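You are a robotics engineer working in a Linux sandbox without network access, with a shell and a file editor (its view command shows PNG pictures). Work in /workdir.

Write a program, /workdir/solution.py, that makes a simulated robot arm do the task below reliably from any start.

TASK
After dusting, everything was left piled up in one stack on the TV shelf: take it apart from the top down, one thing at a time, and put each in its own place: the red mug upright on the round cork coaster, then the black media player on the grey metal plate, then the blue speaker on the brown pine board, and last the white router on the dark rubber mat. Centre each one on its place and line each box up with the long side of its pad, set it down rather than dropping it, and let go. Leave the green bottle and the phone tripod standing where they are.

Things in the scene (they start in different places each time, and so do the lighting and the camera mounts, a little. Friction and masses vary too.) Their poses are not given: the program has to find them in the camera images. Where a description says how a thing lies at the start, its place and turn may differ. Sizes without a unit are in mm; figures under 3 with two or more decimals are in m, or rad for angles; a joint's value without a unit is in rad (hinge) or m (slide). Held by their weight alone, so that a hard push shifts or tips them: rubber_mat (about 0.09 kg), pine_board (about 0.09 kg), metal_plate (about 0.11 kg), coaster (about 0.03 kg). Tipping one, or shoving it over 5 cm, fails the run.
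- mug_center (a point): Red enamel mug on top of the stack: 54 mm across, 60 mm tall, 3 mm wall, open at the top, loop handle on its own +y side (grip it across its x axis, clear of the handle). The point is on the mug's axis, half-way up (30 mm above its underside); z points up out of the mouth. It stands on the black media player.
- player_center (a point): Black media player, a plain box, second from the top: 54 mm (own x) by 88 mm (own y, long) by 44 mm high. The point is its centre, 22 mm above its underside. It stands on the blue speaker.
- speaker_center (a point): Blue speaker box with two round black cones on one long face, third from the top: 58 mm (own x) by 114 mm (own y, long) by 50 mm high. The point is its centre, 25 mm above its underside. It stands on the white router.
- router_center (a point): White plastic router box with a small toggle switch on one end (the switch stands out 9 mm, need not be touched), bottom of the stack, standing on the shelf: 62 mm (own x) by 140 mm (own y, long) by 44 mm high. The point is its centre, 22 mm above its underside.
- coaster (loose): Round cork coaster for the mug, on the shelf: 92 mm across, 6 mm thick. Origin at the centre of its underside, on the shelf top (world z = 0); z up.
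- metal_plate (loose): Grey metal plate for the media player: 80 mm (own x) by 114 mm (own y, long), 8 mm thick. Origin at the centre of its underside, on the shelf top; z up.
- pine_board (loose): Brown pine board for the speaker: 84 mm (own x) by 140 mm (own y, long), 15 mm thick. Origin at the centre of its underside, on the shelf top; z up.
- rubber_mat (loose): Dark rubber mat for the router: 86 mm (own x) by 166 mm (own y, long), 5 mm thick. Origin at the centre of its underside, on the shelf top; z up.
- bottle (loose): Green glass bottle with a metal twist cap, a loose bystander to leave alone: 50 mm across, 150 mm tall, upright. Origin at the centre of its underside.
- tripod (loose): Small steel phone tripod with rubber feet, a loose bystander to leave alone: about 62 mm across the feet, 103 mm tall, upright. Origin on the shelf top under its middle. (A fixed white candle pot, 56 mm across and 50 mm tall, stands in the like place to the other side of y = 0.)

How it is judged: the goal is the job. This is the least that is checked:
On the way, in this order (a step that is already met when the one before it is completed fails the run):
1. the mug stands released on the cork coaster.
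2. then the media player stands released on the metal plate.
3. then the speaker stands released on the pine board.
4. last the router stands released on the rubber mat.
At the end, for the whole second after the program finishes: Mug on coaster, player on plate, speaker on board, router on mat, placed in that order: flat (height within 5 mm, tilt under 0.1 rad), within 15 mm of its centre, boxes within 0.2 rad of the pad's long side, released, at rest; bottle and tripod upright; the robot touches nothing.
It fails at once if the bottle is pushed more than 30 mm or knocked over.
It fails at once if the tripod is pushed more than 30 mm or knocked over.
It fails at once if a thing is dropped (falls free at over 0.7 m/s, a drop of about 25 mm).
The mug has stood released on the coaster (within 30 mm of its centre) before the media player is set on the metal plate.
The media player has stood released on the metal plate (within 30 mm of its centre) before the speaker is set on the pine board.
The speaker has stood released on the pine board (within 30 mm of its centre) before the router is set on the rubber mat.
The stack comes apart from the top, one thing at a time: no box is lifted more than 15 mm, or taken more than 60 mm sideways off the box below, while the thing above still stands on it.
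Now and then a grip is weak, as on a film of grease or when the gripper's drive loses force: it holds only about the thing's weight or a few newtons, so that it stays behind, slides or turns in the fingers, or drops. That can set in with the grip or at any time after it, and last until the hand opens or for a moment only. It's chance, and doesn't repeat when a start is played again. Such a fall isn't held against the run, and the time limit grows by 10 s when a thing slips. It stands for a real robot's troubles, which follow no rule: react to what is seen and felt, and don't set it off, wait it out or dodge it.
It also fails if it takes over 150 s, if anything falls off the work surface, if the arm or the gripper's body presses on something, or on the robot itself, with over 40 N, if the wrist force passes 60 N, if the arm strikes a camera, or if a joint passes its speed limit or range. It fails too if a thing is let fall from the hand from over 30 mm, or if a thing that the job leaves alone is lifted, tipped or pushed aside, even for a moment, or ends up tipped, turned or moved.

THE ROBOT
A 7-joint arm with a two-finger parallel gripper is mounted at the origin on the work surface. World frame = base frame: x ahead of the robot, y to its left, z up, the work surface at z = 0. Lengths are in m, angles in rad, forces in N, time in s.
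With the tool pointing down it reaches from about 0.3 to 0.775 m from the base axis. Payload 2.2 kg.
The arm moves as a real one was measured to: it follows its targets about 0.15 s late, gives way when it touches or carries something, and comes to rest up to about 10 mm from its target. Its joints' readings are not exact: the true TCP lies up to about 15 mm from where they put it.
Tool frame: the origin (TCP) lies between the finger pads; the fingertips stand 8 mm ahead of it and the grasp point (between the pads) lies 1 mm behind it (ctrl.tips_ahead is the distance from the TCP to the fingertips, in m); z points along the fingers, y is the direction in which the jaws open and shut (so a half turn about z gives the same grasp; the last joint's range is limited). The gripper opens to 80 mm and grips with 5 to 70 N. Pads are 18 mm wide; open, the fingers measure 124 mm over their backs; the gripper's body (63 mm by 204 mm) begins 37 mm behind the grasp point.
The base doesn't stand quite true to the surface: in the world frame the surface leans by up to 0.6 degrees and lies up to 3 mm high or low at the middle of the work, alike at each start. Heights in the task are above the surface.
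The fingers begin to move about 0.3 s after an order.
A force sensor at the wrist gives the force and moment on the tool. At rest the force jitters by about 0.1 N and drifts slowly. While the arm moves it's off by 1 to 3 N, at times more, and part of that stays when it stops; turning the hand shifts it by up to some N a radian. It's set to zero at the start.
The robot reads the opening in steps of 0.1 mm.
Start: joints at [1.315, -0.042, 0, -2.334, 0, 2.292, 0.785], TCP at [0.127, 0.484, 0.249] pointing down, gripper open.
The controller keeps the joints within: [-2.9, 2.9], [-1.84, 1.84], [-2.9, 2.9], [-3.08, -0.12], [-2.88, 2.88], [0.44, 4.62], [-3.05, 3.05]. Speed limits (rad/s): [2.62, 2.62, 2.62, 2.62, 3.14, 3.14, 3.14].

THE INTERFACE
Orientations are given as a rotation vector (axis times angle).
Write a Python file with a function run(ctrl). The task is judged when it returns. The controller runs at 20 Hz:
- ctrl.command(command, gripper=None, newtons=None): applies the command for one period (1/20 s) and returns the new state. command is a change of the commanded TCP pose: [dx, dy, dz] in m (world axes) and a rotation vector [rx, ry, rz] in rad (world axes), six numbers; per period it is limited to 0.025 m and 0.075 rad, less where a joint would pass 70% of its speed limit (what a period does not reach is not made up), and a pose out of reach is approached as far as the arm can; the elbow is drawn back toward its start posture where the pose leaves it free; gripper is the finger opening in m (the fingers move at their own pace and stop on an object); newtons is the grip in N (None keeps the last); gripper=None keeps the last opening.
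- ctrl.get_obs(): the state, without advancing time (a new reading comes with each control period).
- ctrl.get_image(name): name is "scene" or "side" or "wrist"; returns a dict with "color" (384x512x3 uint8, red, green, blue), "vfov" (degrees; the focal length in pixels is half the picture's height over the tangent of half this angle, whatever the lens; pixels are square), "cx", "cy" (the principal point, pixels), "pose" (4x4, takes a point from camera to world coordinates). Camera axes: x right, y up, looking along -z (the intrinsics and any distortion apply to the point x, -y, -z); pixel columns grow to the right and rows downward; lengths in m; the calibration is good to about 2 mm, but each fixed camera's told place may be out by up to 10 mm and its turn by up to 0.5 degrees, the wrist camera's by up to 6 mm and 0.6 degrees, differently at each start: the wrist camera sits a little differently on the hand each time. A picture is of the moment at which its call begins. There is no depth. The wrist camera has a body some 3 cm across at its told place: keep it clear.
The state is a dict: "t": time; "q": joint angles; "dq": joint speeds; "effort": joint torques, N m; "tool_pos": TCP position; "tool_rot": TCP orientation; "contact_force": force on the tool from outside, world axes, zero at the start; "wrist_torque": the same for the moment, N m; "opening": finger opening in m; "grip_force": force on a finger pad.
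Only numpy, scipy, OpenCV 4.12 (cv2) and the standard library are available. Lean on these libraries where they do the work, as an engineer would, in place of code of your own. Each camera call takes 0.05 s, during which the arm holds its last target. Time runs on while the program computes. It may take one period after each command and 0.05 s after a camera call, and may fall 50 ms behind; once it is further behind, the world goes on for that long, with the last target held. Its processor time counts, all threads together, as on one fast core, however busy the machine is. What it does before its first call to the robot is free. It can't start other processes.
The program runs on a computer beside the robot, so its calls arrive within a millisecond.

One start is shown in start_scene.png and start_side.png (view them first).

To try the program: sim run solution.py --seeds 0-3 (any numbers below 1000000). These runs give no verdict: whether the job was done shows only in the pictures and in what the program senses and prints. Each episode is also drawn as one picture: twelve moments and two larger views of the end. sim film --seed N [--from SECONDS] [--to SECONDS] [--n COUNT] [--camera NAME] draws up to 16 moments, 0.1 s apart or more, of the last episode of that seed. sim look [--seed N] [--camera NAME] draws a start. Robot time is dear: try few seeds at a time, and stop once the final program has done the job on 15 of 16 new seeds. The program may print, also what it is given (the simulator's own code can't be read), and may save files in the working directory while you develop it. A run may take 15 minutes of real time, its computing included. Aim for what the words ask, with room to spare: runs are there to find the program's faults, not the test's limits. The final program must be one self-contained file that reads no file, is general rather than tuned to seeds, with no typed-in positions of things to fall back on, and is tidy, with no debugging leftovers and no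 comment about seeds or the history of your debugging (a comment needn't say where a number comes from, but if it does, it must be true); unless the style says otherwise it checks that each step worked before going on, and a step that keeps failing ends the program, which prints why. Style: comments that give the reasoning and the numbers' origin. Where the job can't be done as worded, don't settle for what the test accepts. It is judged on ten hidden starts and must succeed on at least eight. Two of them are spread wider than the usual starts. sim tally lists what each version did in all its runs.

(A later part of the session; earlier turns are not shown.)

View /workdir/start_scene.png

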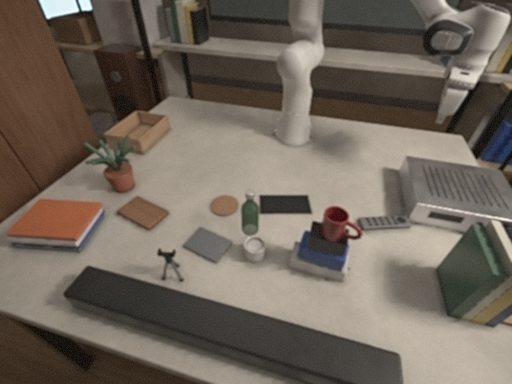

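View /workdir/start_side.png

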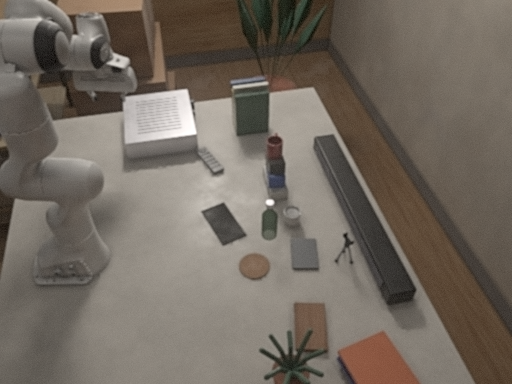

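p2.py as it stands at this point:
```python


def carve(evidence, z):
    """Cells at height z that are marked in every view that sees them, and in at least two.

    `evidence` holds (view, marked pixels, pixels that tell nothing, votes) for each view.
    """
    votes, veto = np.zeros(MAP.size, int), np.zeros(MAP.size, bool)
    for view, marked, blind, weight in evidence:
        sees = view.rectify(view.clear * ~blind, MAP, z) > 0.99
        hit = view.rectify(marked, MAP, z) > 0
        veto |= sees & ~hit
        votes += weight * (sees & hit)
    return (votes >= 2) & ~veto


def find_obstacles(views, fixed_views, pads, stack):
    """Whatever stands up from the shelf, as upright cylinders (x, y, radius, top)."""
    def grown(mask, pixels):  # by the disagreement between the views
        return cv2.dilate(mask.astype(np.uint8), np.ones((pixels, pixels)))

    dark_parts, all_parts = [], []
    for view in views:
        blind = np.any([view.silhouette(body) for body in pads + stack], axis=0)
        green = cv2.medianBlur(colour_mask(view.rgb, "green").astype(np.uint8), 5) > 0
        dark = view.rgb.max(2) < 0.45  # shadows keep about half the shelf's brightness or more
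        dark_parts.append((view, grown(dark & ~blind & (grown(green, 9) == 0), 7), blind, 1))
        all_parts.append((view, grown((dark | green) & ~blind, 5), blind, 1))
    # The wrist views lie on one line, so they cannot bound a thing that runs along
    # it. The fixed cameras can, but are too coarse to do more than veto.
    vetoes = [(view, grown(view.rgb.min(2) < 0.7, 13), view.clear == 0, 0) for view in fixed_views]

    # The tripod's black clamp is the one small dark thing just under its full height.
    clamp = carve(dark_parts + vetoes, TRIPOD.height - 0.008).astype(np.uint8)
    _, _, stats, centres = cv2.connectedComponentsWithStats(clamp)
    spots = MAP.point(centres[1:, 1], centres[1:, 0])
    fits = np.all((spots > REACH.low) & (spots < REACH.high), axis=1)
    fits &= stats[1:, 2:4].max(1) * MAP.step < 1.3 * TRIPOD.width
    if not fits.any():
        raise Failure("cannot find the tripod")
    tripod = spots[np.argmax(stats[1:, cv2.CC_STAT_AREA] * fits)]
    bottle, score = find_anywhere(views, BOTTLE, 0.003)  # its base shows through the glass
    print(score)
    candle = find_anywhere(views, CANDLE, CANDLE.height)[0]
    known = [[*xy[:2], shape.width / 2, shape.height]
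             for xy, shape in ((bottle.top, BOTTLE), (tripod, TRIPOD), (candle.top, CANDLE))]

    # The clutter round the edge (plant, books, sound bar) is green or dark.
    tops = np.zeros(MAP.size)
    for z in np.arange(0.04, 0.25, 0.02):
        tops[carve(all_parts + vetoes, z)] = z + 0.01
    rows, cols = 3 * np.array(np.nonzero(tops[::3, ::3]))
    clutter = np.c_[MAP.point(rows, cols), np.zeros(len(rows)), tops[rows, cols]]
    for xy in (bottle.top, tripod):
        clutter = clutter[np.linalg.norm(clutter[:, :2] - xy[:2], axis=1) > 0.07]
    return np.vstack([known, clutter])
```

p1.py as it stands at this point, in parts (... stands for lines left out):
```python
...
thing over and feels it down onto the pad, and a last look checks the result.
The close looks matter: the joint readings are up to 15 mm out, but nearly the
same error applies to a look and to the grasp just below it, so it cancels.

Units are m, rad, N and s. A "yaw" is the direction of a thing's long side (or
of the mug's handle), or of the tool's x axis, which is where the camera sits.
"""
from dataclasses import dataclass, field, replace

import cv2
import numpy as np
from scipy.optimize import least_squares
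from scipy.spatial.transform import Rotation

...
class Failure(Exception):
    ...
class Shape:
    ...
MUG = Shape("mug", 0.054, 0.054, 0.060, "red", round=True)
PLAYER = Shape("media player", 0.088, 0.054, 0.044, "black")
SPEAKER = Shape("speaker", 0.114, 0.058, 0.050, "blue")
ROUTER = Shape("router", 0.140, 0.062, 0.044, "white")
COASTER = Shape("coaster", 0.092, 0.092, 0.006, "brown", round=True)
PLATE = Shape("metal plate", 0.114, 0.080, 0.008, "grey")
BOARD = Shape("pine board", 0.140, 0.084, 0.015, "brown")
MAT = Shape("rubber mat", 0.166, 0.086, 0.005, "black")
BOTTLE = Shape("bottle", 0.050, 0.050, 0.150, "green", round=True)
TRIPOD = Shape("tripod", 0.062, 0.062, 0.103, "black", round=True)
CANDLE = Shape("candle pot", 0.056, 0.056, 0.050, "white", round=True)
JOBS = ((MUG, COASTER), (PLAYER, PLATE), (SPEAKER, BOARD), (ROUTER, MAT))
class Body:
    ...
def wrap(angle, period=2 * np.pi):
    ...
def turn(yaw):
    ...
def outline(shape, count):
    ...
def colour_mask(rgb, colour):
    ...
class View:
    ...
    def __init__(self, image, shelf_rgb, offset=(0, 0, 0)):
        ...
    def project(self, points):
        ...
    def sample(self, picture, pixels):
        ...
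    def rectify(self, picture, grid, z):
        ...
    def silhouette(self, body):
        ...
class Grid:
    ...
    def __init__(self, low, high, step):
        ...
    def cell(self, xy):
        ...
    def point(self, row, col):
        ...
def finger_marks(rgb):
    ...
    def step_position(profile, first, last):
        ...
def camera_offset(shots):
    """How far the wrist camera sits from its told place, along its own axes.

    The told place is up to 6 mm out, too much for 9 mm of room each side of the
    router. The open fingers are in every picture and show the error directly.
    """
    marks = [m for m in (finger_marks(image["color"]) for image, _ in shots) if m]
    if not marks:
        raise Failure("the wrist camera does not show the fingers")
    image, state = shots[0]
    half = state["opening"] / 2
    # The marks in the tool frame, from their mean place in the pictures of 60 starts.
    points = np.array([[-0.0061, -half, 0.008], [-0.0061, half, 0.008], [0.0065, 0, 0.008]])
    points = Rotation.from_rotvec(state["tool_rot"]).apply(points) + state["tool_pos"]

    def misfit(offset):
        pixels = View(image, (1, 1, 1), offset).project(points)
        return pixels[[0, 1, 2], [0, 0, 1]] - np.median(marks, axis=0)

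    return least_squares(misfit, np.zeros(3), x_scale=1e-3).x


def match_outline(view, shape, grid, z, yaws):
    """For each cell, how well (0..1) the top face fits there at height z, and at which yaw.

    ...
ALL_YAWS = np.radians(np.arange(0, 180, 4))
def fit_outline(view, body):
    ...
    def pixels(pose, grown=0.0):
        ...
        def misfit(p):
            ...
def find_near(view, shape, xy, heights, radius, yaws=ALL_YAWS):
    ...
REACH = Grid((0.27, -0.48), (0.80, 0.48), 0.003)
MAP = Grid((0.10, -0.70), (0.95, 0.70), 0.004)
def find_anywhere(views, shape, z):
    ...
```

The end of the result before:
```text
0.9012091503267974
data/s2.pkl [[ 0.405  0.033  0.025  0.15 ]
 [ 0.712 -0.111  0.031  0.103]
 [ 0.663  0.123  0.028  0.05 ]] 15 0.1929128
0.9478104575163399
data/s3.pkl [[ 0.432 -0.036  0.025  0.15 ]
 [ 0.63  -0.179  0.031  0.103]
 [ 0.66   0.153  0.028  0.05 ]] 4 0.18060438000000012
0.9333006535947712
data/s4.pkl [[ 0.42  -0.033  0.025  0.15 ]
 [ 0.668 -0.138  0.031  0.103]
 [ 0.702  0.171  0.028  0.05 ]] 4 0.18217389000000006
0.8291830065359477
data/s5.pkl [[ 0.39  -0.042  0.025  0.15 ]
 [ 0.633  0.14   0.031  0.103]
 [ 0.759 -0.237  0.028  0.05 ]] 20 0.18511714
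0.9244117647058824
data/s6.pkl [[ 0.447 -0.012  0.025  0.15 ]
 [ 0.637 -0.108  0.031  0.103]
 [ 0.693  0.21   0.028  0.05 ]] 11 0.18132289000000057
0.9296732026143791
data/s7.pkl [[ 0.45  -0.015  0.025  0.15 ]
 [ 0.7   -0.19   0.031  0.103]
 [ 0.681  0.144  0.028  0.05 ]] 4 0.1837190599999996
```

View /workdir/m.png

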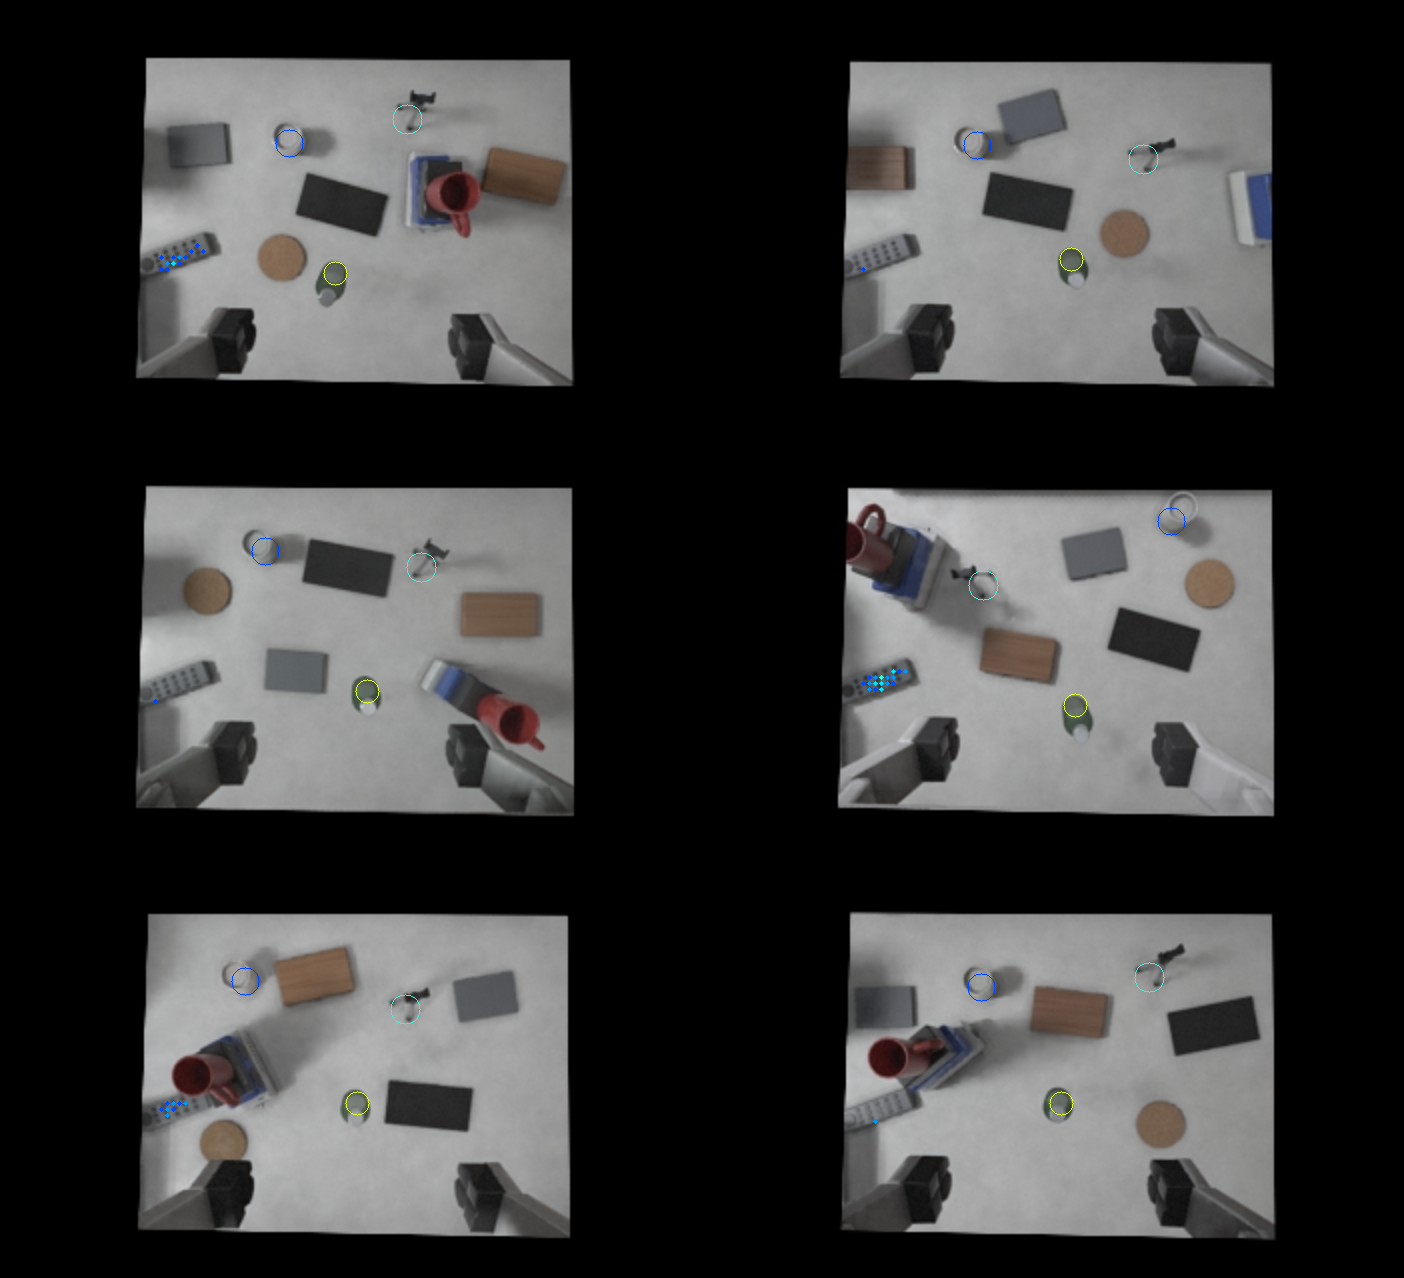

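```bash
cd /workdir; python3 - <<'E'
s=open('p2.py').read()
s=s.replace("dark_parts, all_parts = [], []","dark_parts, green_parts = [], []")
s=s.replace("all_parts.append((view, grown((dark | green) & ~blind, 5), blind, 1))","green_parts.append((view, grown(green, 5), blind & ~green, 1))")
s=s.replace("carve(all_parts + vetoes, z)","carve(green_parts + vetoes, z)")
s=s.replace("The clutter round the edge (plant, books, sound bar) is green or dark.","The only tall clutter near the work, a plant and some books, is green.")
s=s.replace("    print(score)\n","    if score < 0.3:\n        raise Failure(\"cannot find the bottle\")\n")
s=s.replace("""    for xy in (bottle.top, tripod):
        clutter = clutter[np.linalg.norm(clutter[:, :2] - xy[:2], axis=1) > 0.07]
""","""    clutter = clutter[np.linalg.norm(clutter[:, :2] - bottle.top[:2], axis=1) > 0.08]
""")
open('p2.py','w').write(s)
E
cat > p3.py <<'E'


def handle_yaw(view, mug):
    """Direction of the mug's handle: the only red outside its wall, seen from above."""
    angles = np.radians(np.arange(0, 360, 2))
    radii = np.arange(0.033, 0.050, 0.002)
    rays = np.c_[np.cos(angles), np.sin(angles), 0 * angles]
    points = mug.top - [0, 0, 0.02] + radii[:, None, None] * rays
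    red = view.sample(colour_mask(view.rgb, "red").astype(np.float32), view.project(points)).mean(0)
    if red.max() < 0.4:
        return None
    near = np.abs(wrap(angles - angles[np.argmax(red)])) < 0.5
    return np.angle(np.sum(red * near * np.exp(1j * angles)))


# ---------------------------------------------------------------- planning
# A hand pose is (x, y, z, yaw, pitch); pitch swings the fingers toward the camera's side.

# The upright hand as boxes: (centre x, half x, half y, height of the underside above the TCP).
# Fingers and body are from the robot's description; the camera is at its told place
# (79 mm out, 84 mm up), taken with its 30 mm body, 6 mm of error and a bracket.
HAND = np.array([[0.0, 0.012, 0.062, -0.008],
                 [0.0, 0.032, 0.102, 0.038],
                 [0.050, 0.050, 0.022, 0.060]])
HANDLE_REACH = 0.060  # from the mug's axis, as measured in the wrist pictures
OPEN = 0.080


def cylinders(body):
    """A body as a row of upright cylinders (x, y, radius, top) that cover it."""
    shape = body.shape
    if shape is MUG:
        along, radii = np.array([0, HANDLE_REACH - 0.015]), np.array([shape.width / 2, 0.015])
    else:
        along = np.linspace(-0.5, 0.5, 5) * (shape.length - 0.7 * shape.width)
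        radii = np.full(5, 0.57 * shape.width)
    return np.c_[body.top[:2] + along[:, None] * turn(body.yaw)[:2, 0], radii, 0 * radii + body.top[2]]


def side_gaps(poses, boxes, obstacles):
    """Level distance from each box to each obstacle, indexed [pose, box, obstacle]."""
    dx, dy = (obstacles[:, k] - poses[:, k, None] for k in (0, 1))
    c, s = np.cos(poses[:, 3, None]), np.sin(poses[:, 3, None])
    x = np.abs((c * dx + s * dy)[:, None] - boxes[:, 0, None]) - boxes[:, 1, None]
    y = np.abs((c * dy - s * dx)[:, None]) - boxes[:, 2, None]
    return np.hypot(np.maximum(x, 0), np.maximum(y, 0)) - obstacles[:, 2]


def clearance(pose, boxes, obstacles):
    """The least room round the boxes at a pose; negative if they overlap something."""
    side = side_gaps(pose[None], boxes, obstacles)[0]
    above = pose[2] + boxes[:, 3, None] - obstacles[:, 3]
    return np.where((side > 0) & (above > 0), np.hypot(side, above), np.maximum(side, above)).min()


def safe_heights(poses, boxes, obstacles):
    """The lowest TCP height at each pose that leaves room for map error and the arm's lag."""
    near = side_gaps(poses, boxes, obstacles) < 0.030
    return np.where(near, obstacles[:, 3] + 0.025 - boxes[:, 3, None], 0).max((1, 2))


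def wrist_angle(xy, yaw):
    """The last joint's angle for a hand that points down (0.785 at the start pose)."""
    return 0.785 + np.arctan2(xy[1], xy[0]) - yaw


def usable_yaws(xy, yaw, period=np.pi):
    """The equivalents of a yaw that keep the last joint 0.4 rad inside its range."""
    options = wrap(yaw, period) + period * np.arange(-8, 9)
    return options[np.abs(wrist_angle(xy, options)) < 2.65]


def plan_route(start, goal, boxes, obstacles, floor, carried=None, pads=()):
    """Poses from above `start` to above `goal`, each as low as is safe.

    With something `carried`, curved routes are tried too. The best one keeps
    the load low and over bare shelf, so that a fall would do the least harm.
    """
    u = np.linspace(0, 1, 25)[:, None]
    chord = (goal - start)[:2]
    across = np.array([-chord[1], chord[0]]) / max(np.linalg.norm(chord), 1e-6)
    bends = [0.0] if carried is None else np.linspace(-0.24, 0.24, 9)
    best, best_cost = None, np.inf
    for first in bends:
        for second in bends:
            poses = start + u * (goal - start)
            poses[:, :2] += 3 * u * (1 - u) * ((1 - u) * first + u * second) * across
            radius = np.linalg.norm(poses[:, :2], axis=1)
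            run = np.r_[0, np.cumsum(np.linalg.norm(np.diff(poses[:, :2], axis=0), axis=1))]
            need = np.maximum(safe_heights(poses, boxes, obstacles), floor)
            need[0], need[-1] = max(need[0], start[2]), max(need[-1], goal[2])
            poses[:, 2] = (need - np.abs(run[:, None] - run)).max(1)  # slopes of 45 degrees at most
            strays = max(0, min(0.34, radius[0], radius[-1]) - radius.min(),
                         radius.max() - max(0.73, radius[0], radius[-1]))
            risk = 1 + 15 * (poses[:, 2] - floor)
            if carried is not None:
                risk += 20 * np.clip(1 - side_gaps(poses, carried, obstacles).min((1, 2)) / 0.06, 0, 1)
                risk += 1.5 * (side_gaps(poses, carried, pads).min((1, 2)) < 0)
            cost = risk.mean() * run[-1] + 200 * strays
            if cost < best_cost:
                best, best_cost = poses, cost
    return best


# ---------------------------------------------------------------- the arm

PERIOD = 0.05


def orientation(pose):
    return Rotation.from_euler("ZYX", [pose[3], -pose[4], np.pi])


class Arm:
    """Smooth moves, with the arm's standing error trimmed out from its own readings."""

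    def __init__(self, ctrl):
        self.ctrl = ctrl
        self.state = ctrl.get_obs()
        position = self.state["tool_pos"]
        yaw = Rotation.from_rotvec(self.state["tool_rot"]).as_euler("ZYX")[0]
        self.pose = np.r_[position, yaw, 0.0]
        self.trail = [self.pose] * 4  # the arm is three periods behind its target

    @property
    def position(self):
        return np.array(self.state["tool_pos"])

    @property
    def force(self):
        return np.array(self.state["contact_force"])

    def error(self):
        due = self.trail[0]
        twist = orientation(due) * Rotation.from_rotvec(self.state["tool_rot"]).inv()
        return np.r_[due[:3] - self.position, twist.as_rotvec()]

    def step(self, pose, trim=0.12, **gripper):
        """Advance one period. `trim` is the share of the error made up; use 0 in contact."""
        change = np.r_[pose[:3] - self.pose[:3], (orientation(pose) * orientation(self.pose).inv()).as_rotvec()]
        limit = np.repeat([0.008, 0.03], 3)
        self.state = self.ctrl.command(change + trim * np.clip(self.error(), -limit, limit), **gripper)
        self.pose = np.array(pose)
        self.trail = self.trail[1:] + [self.pose]

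    def wait(self, seconds):
        """Hold still; returns the mean force."""
        forces = []
        for _ in range(round(seconds / PERIOD)):
            self.step(self.pose, trim=0)
            forces.append(self.force)
        return np.mean(forces, axis=0)

    def settle(self, tolerance=0.001):
        for count in range(30):
            self.step(self.pose, trim=0.18)
            error = self.error()
            if (count >= 3 and np.linalg.norm(error[:3]) < tolerance
                    and np.linalg.norm(error[3:]) < 8 * tolerance and np.abs(self.state["dq"]).max() < 0.03):
                return

    def follow(self, poses, speed, stop=None, trim=0.12, ease=8):
        """Move through the poses; returns False if `stop()` ended the move early."""
        poses = np.vstack([self.pose, poses])
        legs = np.diff(poses, axis=0)
        # 1.2 rad/s of turn is inside the controller's 0.075 rad a period.
        times = np.maximum(np.linalg.norm(legs[:, :3], axis=1) / speed, np.linalg.norm(legs[:, 3:], axis=1) / 1.2)
        times = np.r_[0, np.cumsum(times + 1e-9)]
        ticks = np.arange(2 - ease, times[-1] / PERIOD + ease + 1) * PERIOD
        # A running mean over `ease` periods softens the start, the corners and the stop.
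        track = [np.convolve(np.interp(ticks, times, column), np.ones(ease) / ease, "valid") for column in poses.T]
        for pose in np.transpose(track):
            self.step(pose, trim)
            if stop and stop():
                return False
        return True

    def shifted(self, dz):
        return self.pose + [0, 0, dz, 0, 0]

    def halt(self):
        """Take back the part of a vertical move that the arm has not yet made."""
        self.step(self.shifted(self.position[2] - self.pose[2]), trim=0)
        self.trail = [self.pose] * 4

    def grip(self, opening, newtons):
        """Order an opening and wait until the fingers have stopped."""
        self.step(self.pose, trim=0, gripper=opening, newtons=newtons)
        self.wait(0.4)  # they start 0.3 s late
        for _ in range(30):
            before = self.state["opening"]
            self.wait(0.1)
            if abs(self.state["opening"] - before) < 0.0003:
                return


# ---------------------------------------------------------------- the job

GRIP_FORCE = 40
CAMERA_IN_TOOL = np.array([0.0785, 0, -0.0842])  # its told place
CAMERA_TILT = 0.366  # it looks back toward the fingers by this much


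class Job:
    def __init__(self, ctrl):
        self.ctrl, self.arm = ctrl, Arm(ctrl)
        self.bodies = {}  # the latest estimate for each thing and pad
        self.surveyed = {}

    def say(self, text):
        print(f"{self.arm.state['t']:6.1f} s  {text}")

    # ---- looking

    def shoot(self):
        state = self.ctrl.get_obs()
        return self.ctrl.get_image("wrist"), state

    def wrist_view(self, image):
        view = View(image, self.shelf_rgb, self.offset)
        left, right, top = (int(mark) for mark in self.marks)
        for side in ([[left + 4, top - 5], [left - 55, top - 5], [0, top + 35], [0, 384], [left + 4, 384]],
                     [[right - 4, top - 5], [right + 55, top - 5], [512, top + 35], [512, 384], [right - 4, 384]]):
            cv2.fillConvexPoly(view.clear, np.array(side), 0)
        return view

    def sweep(self):
        """Pictures looking straight down from five places that cover all the arm's reach."""
        arm = self.arm
        stops = np.linspace(0.36, -0.36, 5) * (1 if arm.pose[1] > 0 else -1)
        route = [arm.shifted(max(0, 0.33 - arm.pose[2]))]  # above the stack and the clutter
        shots = []
        for y in stops:
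            arm.follow(route + [[0.48, y, 0.51, 0, CAMERA_TILT]], 0.4)
            arm.wait(0.25)
            shots.append(self.shoot())
            route = []
        return shots

    def survey(self):
        fixed = [self.ctrl.get_image(name) for name in ("scene", "side")]
        shots = self.sweep()
        self.shelf_rgb = np.median([image["color"][::4, ::4] for image, _ in shots], axis=(0, 1, 2))
        self.offset, self.marks = camera_offset(shots)
        views = [self.wrist_view(image) for image, _ in shots]
        fixed_views = []
        for image in fixed:
            raw = View(image, (1, 1, 1))
            fixed_views.append(View(image, np.median(raw.rectify(raw.rgb, REACH, 0), axis=(0, 1))))

        stack_height = sum(thing.height for thing, _ in JOBS)
        for shape, z in [(pad, pad.height) for _, pad in JOBS] + [(MUG, stack_height)]:
            self.bodies[shape], score = find_anywhere(views, shape, z)
            self.say(f"{shape.name} {self.bodies[shape].top} {score:.2f}")  # DBG
            if score < 0.3:
                raise Failure(f"cannot find the {shape.name}")
        # Until a box is uncovered, all that is known is that it lies under the mug.
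        for (above, _), (below, _) in zip(JOBS, JOBS[1:]):
            self.bodies[below] = Body(below, self.bodies[above].top - [0, 0, above.height])
        self.stacked = [thing for thing, _ in JOBS]
        pads = [self.bodies[pad] for _, pad in JOBS]
        stack = [replace(self.bodies[s], shape=replace(s, width=s.length, round=True)) for s in self.stacked]
        self.fixed = find_obstacles(views, fixed_views, pads, stack)
        self.say(f"{self.offset} {self.fixed[:3]} {len(self.fixed)}")  # DBG

    def obstacles(self, without):
        """Everything that stands up from the shelf, but for one thing."""
        rows = [self.fixed]
        for shape, _ in JOBS:
            body = self.bodies[shape]
            if shape is not without:
                rows.append([[*body.top[:2], shape.length / 2 + 0.015, body.top[2]]]
                            if shape in self.stacked else cylinders(body))
        return np.vstack(rows)

    def travel(self, goal):
        """Move the empty hand to a pose, over whatever is in the way."""
        obstacles = self.obstacles(None)
        low = HAND - [0, 0, 0, 0.025]  # pitched for a look, the hand's back edge dips
        route = plan_route(self.arm.pose, goal, low, obstacles, min(self.arm.pose[2], goal[2]))
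        self.arm.follow(route, 0.35)

    def view_from_above(self, body, yaw, distance):
        """A picture taken from over the body's top face, so that its sides are hidden."""
        pitch = 0.2  # brings the spot under the camera well into the picture
        pose = np.array([0, 0, 0, yaw, pitch])
        camera = body.top + turn(yaw) @ [body.shape.length / 5, 0, distance]
        pose[:3] = camera - orientation(pose).apply(CAMERA_IN_TOOL)
        self.travel(pose)
        self.arm.settle(0.004)
        return self.wrist_view(self.shoot()[0])

    def look_yaw(self, body, prefer):
        options = usable_yaws(body.top, prefer if body.shape.round else body.yaw)
        return options[np.argmin(np.abs(options - prefer))]

    def measure(self, guess, prefer, radius=0.04):
        """Measure a body from close by; None if it is not where it was expected."""
        shape = guess.shape
        for _ in range(3):
            yaw = self.look_yaw(guess, prefer)
            view = self.view_from_above(guess, yaw, 0.20)
            body, score = find_near(view, shape, guess.top, guess.top[2] + np.linspace(-0.016, 0.016, 5), radius)
            self.say(f"{shape.name} {body.top} {body.yaw:.2f} {score:.2f} moved {(body.top - guess.top) * 1000}")  # DBG
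            DBG.append((view, body))  # DBG
            if score < 0.4:
                return None
            under_camera = turn(-body.yaw) @ (view.centre - body.top)
            overhead = np.all(np.abs(under_camera[:2]) < np.array([shape.length, shape.width]) / 2 - 0.002)
            if shape is MUG:
                body.yaw = handle_yaw(view, body)
                if body.yaw is None:
                    body.yaw, overhead, prefer = guess.yaw, False, prefer + 0.5
            if overhead and (shape.round or abs(wrap(body.yaw - yaw, np.pi)) < 0.8):
                return body
            guess = body
        return None

    def search(self, shape):
        """Find a thing that has left the fingers, from its last known place."""
        guess = self.bodies[shape]
        view = self.view_from_above(guess, self.look_yaw(guess, self.arm.pose[3]), 0.30)
        levels = [0.0, BOARD.height] + [self.bodies[s].top[2] for s in self.stacked]
        body, score = find_near(view, shape, guess.top, np.array(levels) + shape.height, 0.12)
        self.say(f"search {shape.name} {body.top} {body.yaw:.2f} {score:.2f}")  # DBG
        DBG.append((view, body))  # DBG
        if score < 0.4:
            views = [self.wrist_view(image) for image, _ in self.sweep()]
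            body, score = find_anywhere(views, shape, shape.height + 0.005)
        return self.measure(body, self.arm.pose[3]) if score > 0.3 else None

    # ---- handling

    def choose_hold(self, thing, pad):
        """Hand poses for picking and placing, and the load as a box in the tool frame.

        The plain choice is a deep grip at the middle. It is made shallower, or
        moved along a box, only to gain room from a neighbour.
        """
        shape, obstacles = thing.shape, self.obstacles(thing.shape)
        if shape is MUG:  # up to 0.6 rad off the handle's line, the fingers still miss the handle
            picks = [(y, abs(a)) for a in (0, -0.3, 0.3, -0.6, 0.6) for y in usable_yaws(thing.top, thing.yaw + a)]
            places = usable_yaws(pad.top, 0, np.pi / 6)
        else:
            picks = [(y, 0) for y in usable_yaws(thing.top, thing.yaw)]
            places = usable_yaws(pad.top, pad.yaw)

        def hand_over(top, yaw, depth, shift):
            return np.r_[top + turn(yaw) @ [shift, 0, -depth], yaw, 0]

        best, best_cost = None, np.inf
        # 24 mm deep leaves 12 mm under the fingertips and 14 mm under the hand's body.
        for depth in (0.024, 0.018, 0.013):
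            for shift in (0,) if shape is MUG else (0, -0.012, 0.012, -0.024, 0.024):
                for pick_yaw, skew in picks:
                    pick = hand_over(thing.top, pick_yaw, depth, shift)
                    pick_room = clearance(pick, HAND, obstacles)
                    load = np.array([[-shift, shape.length / 2, shape.width / 2, depth - shape.height]])
                    if shape is MUG:
                        extra = (HANDLE_REACH - shape.width / 2) / 2
                        load[0, :2] += extra * np.sign(np.cos(thing.yaw - pick_yaw)), extra
                    for place_yaw in places:
                        place = hand_over(pad.top + [0, 0, shape.height], place_yaw, depth, shift)
                        place_room = clearance(place, np.vstack([HAND, load]) if shape is MUG else HAND, obstacles)
                        cost = (sum(max(0, 0.02 - room) ** 2 * 3e4 for room in (pick_room, place_room))
                                + 100 * (0.024 - depth) + 80 * abs(shift) + 2 * skew
                                + 0.3 * abs(pick_yaw - self.arm.pose[3]) + 0.3 * abs(place_yaw - pick_yaw))
                        if shape is MUG:  # jaws along x, like for the boxes: the shelf is clear that way
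                            cost += abs(np.cos(place_yaw))
                        if cost < best_cost:
                            best, best_cost, rooms = (pick, place, load), cost, (pick_room, place_room)
        self.say(f"hold {best} rooms {np.array(rooms) * 1000}")  # DBG
        if min(rooms) < -0.005:  # more overlap than the map's error can explain
            raise Failure(f"no room for the hand to move the {shape.name}")
        return best

    def holding(self, shape):
        return abs(self.arm.state["opening"] - shape.width) < 0.006

    def pick(self, thing, pose):
        """Grip the thing and lift it a little; returns whether it came along."""
        arm, shape = self.arm, thing.shape
        above = np.r_[pose[:2], thing.top[2] + 0.03, pose[3:]]
        route = plan_route(arm.pose, above, HAND, self.obstacles(shape), above[2])
        arm.follow(route, 0.25)
        arm.settle(0.002)
        free = arm.force
        if not arm.follow([pose], 0.09, stop=lambda: np.linalg.norm(arm.force - free) > 8):
            arm.halt()
            self.say(f"the hand met something on the way down to the {shape.name}")
            return False
        arm.settle()
        empty = arm.wait(0.1)
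        arm.grip(0, GRIP_FORCE)
        self.say(f"grip {arm.state['opening']:.4f} {arm.state['grip_force']:.1f} F {arm.force - empty} err {arm.error()[:3] * 1000}")  # DBG
        self.shoot()  # DBG
        if not self.holding(shape):
            self.say(f"the fingers closed to {arm.state['opening'] * 1000:.0f} mm, which is not the {shape.name}")
            return False
        arm.follow([arm.shifted(0.022)], 0.08, trim=0)
        self.say(f"lifted F {arm.wait(0.3) - empty}")  # DBG
        return self.holding(shape)

    def carry(self, shape, place, load):
        """Bring the load over its pad; returns whether it is still in the hand."""
        arm = self.arm
        pads = np.vstack([cylinders(self.bodies[pad]) for _, pad in JOBS])
        floor = pads[:, 3].max() + 0.02 - load[0, 3]
        route = plan_route(arm.pose, place, np.vstack([HAND, load]), self.obstacles(shape), floor, load, pads)
        self.say(f"route z {route[::3, 2]}")  # DBG
        if arm.follow(route, 0.22, stop=lambda: not self.holding(shape)):
            arm.settle(0.002)
        self.shoot()  # DBG
        return self.holding(shape)

    def set_down(self, place):
        """Lower the load until the pad is felt to take its weight."""
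        arm = self.arm
        free = arm.wait(0.15)

        def pushes(newtons):
            return lambda: arm.force[2] - free[2] > newtons

        if arm.follow([place + [0, 0, 0.010, 0, 0]], 0.08, stop=pushes(6)):
            arm.settle()
            free = arm.wait(0.15)
            arm.follow([place - [0, 0, 0.010, 0, 0]], 0.016, stop=pushes(4), trim=0.12 * np.array([1, 1, 0, 1, 1, 1]), ease=2)
        self.say(f"touch at {(arm.position - place[:3]) * 1000} F {arm.force - free}")  # DBG

    def let_go(self):
        arm = self.arm
        arm.grip(OPEN, GRIP_FORCE)
        arm.follow([arm.shifted(0.05)], 0.15, trim=0)

    def move(self, shape, pad_shape):
        """Put one thing on its pad, trying again until a look shows that it is there."""
        arm = self.arm
        pad = self.measure(self.bodies[pad_shape], np.pi / 2)
        if pad is None:
            raise Failure(f"cannot see the {pad_shape.name} from close by")
        self.bodies[pad_shape] = pad
        thing = self.measure(self.bodies[shape], arm.pose[3]) or self.search(shape)
        if thing is not None:
            self.stacked.remove(shape)
            for below in self.stacked:
                self.bodies[below].yaw = thing.yaw
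        for _ in range(5):
            if thing is None:
                raise Failure(f"cannot find the {shape.name} standing upright")
            self.bodies[shape] = thing
            pick, place, load = self.choose_hold(thing, pad)
            expected = thing
            if self.pick(thing, pick):
                turned = thing.yaw - pick[3]
                if self.carry(shape, place, load):
                    self.set_down(place)
                    expected = Body(shape, pad.top + [0, 0, shape.height], turned + place[3])
                else:
                    self.say(f"the {shape.name} slipped out of the fingers")
                    expected = None
                    self.bodies[shape] = Body(shape, np.r_[arm.position[:2], shape.height], turned + arm.pose[3])
            self.let_go()
            self.bodies[shape] = expected or self.bodies[shape]
            thing = (expected and self.measure(expected, arm.pose[3])) or self.search(shape)
            if thing is not None:
                off = thing.top - pad.top - [0, 0, shape.height]
                askew = 0 if shape.round else abs(wrap(thing.yaw - pad.yaw, np.pi))
                self.say(f"off {off * 1000} askew {askew:.3f}")  # DBG
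                if np.linalg.norm(off[:2]) < 0.007 and askew < 0.08:  # under half of what is allowed
                    self.bodies[shape] = thing
                    self.say(f"the {shape.name} is on the {pad_shape.name}, "
                             f"{np.linalg.norm(off[:2]) * 1000:.1f} mm and {askew:.3f} rad off")
                    return
        raise Failure(f"the {shape.name} is still not on the {pad_shape.name} after five tries")


def run(ctrl):
    job = Job(ctrl)
    try:
        job.survey()
        for shape, pad_shape in JOBS:
            job.move(shape, pad_shape)
        job.say("done")
    except Failure as failure:
        job.say(f"giving up: {failure}")
E
python3 - <<'E'
s=open('p1.py').read()
s=s.replace("return least_squares(misfit, np.zeros(3), x_scale=1e-3).x","return least_squares(misfit, np.zeros(3), x_scale=1e-3).x, np.median(marks, axis=0)").replace("dataclass, field, replace","dataclass, replace")
open('src.py','w').write(s+open('p2.py').read()+open('p3.py').read())
E
cat > wrap.txt <<'E'

DBG=[]
_run=run
def run(ctrl):
    import pickle,time,traceback,os
    np.set_printoptions(precision=3,suppress=True,linewidth=200)
    D={'img':[],'log':[]}
    class P:
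        tips_ahead=ctrl.tips_ahead
        def get_obs(s): return ctrl.get_obs()
        def command(s,c,**k):
            o=ctrl.command(c,**k); D['log'].append((np.array(c),k,o)); return o
        def get_image(s,n):
            o=ctrl.get_obs(); im=ctrl.get_image(n); D['img'].append((n,im,o)); return im
    try: _run(P())
    except Exception: print(traceback.format_exc())
    finally:
        D['fits']=[(np.clip(v.rgb*150,0,255).astype(np.uint8),v.project(outline(b.shape,40)[0]@turn(b.yaw or 0).T+b.top),b.shape.name,b.top,b.yaw,v.centre) for v,b in DBG]
        fn='data/r_%d.pkl'%(int(time.time()*1e4)%10**9);print('FILE',fn)
        pickle.dump(D,open(fn,'wb'))
E
cat > go.sh <<'E'
#!/bin/bash
cd /workdir; cat src.py wrap.txt > dev.py; sim run dev.py --seeds $1 > out.txt; cat out.txt >> all.txt
awk '/^seed [0-9]+:/{s=$2; sub(":","",s)} /FILE/{system("mv " $2 " data/run" s ".pkl")}' out.txt; grep -v FILE out.txt
E
chmod +x go.sh
cat > fits.py <<'E'
import pickle,sys,cv2,numpy as np
D=pickle.load(open(f'data/run{sys.argv[1]}.pkl','rb'));T=[]
for I,P,n,*_ in D['fits']:
    I=I[...,::-1].copy()
    for p in P: cv2.circle(I,tuple(np.round(p*16).astype(int)),12,(0,255,255),-1,cv2.LINE_AA,4)
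    cv2.putText(I,n,(5,15),0,.5,(0,255,0));T.append(I)
if len(sys.argv)>2: T=eval('T['+sys.argv[2]+']')
while len(T)%3:T.append(0*T[0])
cv2.imwrite('m.png',np.vstack([np.hstack(T[i:i+3]) for i in range(0,len(T),3)]))
E
./go.sh 2; python3 fits.py 2
```

```text
seed 2: ran (110.52 s, 1.32 s of it while the program computed)
  peaks (forces smoothed over 0.04 s; joint_speed as a share of its limit): {'wrist_N': 14.6, 'joint_speed': 0.62}
  printed:
       6.9 s  coaster [0.432 0.129 0.006] 0.99
       6.9 s  metal plate [0.66  0.306 0.008] 0.95
       6.9 s  pine board [ 0.585 -0.339  0.015] 0.90
       6.9 s  rubber mat [0.543 0.018 0.005] 1.00
       6.9 s  mug [ 0.555 -0.141  0.198] 0.95
       6.9 s  [-0.001  0.004  0.001] [[ 0.405  0.033  0.025  0.15 ]
     [ 0.709 -0.112  0.031  0.103]
     [ 0.669  0.111  0.028  0.05 ]] 333
      11.3 s  coaster [0.432 0.143 0.016] 0.49 0.92 moved [ 0.143 13.875  9.576]
      14.2 s  mug [ 0.548 -0.139  0.188] 0.12 0.79 moved [-7.288  2.387 -9.917]
      14.2 s  hold (array([ 0.548, -0.139,  0.164,  0.286,  0.   ]), array([0.432, 0.143, 0.052, 1.571, 0.   ]), array([[-0.017,  0.043,  0.027, -0.036]])) rooms [18.083 24.876]
      20.8 s  grip 0.0524 39.8 F [-1.702  2.725  4.632] err [-1.568 -3.052 -1.591]
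      21.8 s  lifted F [-1.828  1.554 -8.728]
      21.8 s  route z [0.199 0.199 0.199 0.199 0.171 0.131 0.125 0.171 0.211]
      31.3 s  touch at [-0.877 -0.052 -4.798] F [ 0.221 -0.554  0.126]
      34.7 s  mug [0.434 0.14  0.05 ] -0.01 0.84 moved [  1.461  -2.738 -25.964]
      34.7 s  off [  1.461  -2.738 -25.964] askew 0.000
      34.7 s  the mug is on the coaster, 3.1 mm and 0.000 rad off
      37.6 s  metal plate [0.653 0.31  0.024] 1.66 0.80 moved [-7.413  4.395 15.737]
      41.0 s  media player [ 0.557 -0.133  0.136] 3.10 0.90 moved [ 1.587  8.151 -1.539]
      41.0 s  hold (array([ 0.557, -0.133,  0.118, -0.039,  0.   ]), array([0.653, 0.31 , 0.05 , 1.66 , 0.   ]), array([[ 0.   ,  0.044,  0.027, -0.026]])) rooms [16.461 30.212]
      45.6 s  grip 0.0538 39.9 F [-0.397  0.096  0.552] err [-0.354 -0.059 -0.184]
      46.6 s  lifted F [-0.111 -0.142 -2.29 ]
      46.6 s  route z [0.145 0.145 0.127 0.089 0.083 0.083 0.07  0.07  0.07 ]
      54.8 s  touch at [-2.357 -1.162 -7.547] F [-0.092  0.082  0.023]
      57.9 s  media player [0.653 0.306 0.048] 1.66 0.94 moved [  0.742  -4.76  -19.984]
      57.9 s  off [  0.742  -4.76  -19.984] askew 0.000
      57.9 s  the media player is on the metal plate, 4.8 mm and 0.000 rad off
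      61.8 s  pine board [ 0.589 -0.329  0.018] 1.36 0.89 moved [ 3.764 10.463  3.261]
      64.7 s  speaker [ 0.56  -0.132  0.092] 0.06 0.98 moved [ 4.987  8.996 -2.074]
      64.7 s  hold (array([ 0.56 , -0.132,  0.068,  0.064,  0.   ]), array([ 0.589, -0.329,  0.044,  1.365,  0.   ]), array([[ 0.   ,  0.057,  0.029, -0.026]])) rooms [15.926 60.58 ]
      70.6 s  grip 0.0578 39.9 F [0.293 0.143 0.499] err [-0.545 -0.168  1.293]
      71.7 s  lifted F [-0.006 -0.049 -3.601]
      71.7 s  route z [0.095 0.095 0.095 0.095 0.095 0.095 0.095 0.095 0.078]
      78.7 s  touch at [-2.621  1.516 -2.589] F [-0.783  0.538  3.621]
      81.7 s  speaker [ 0.589 -0.332  0.065] 1.36 0.94 moved [ 0.565 -3.513 -3.653]
      81.7 s  off [ 0.565 -3.513 -3.653] askew 0.010
      81.7 s  the speaker is on the pine board, 3.6 mm and 0.010 rad off
      84.8 s  rubber mat [0.537 0.023 0.006] 1.31 0.96 moved [-5.661  4.828  1.064]
      87.8 s  router [ 0.563 -0.132  0.04 ] -0.04 0.88 moved [ 7.724  8.53  -3.606]
      87.8 s  hold (array([ 0.539, -0.131,  0.016,  3.099,  0.   ]), array([0.544, 0.046, 0.026, 1.308, 0.   ]), array([[-0.024,  0.07 ,  0.031, -0.02 ]])) rooms [35.696  7.928]
      96.2 s  grip 0.0618 39.9 F [-0.399 -0.191  0.128] err [-0.132  0.094  0.082]
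      97.2 s  lifted F [-0.298 -0.165 -3.088]
      97.2 s  route z [0.064 0.09  0.115 0.115 0.115 0.119 0.137 0.137 0.137]
     105.7 s  touch at [-2.65  -0.155 -1.713] F [-0.189 -0.047  0.419]
     109.1 s  router [0.539 0.019 0.049] 1.27 0.95 moved [ 1.945 -3.528 -1.339]
     109.1 s  off [ 1.945 -3.528 -1.339] askew 0.040
     109.1 s  the router is on the rubber mat, 4.0 mm and 0.040 rad off
     109.1 s  done
seed 2 drawn, picture: /workdir/pics/film_9_2.png
1 run
```

View /workdir/m.png

View /workdir/pics/film_9_2.png

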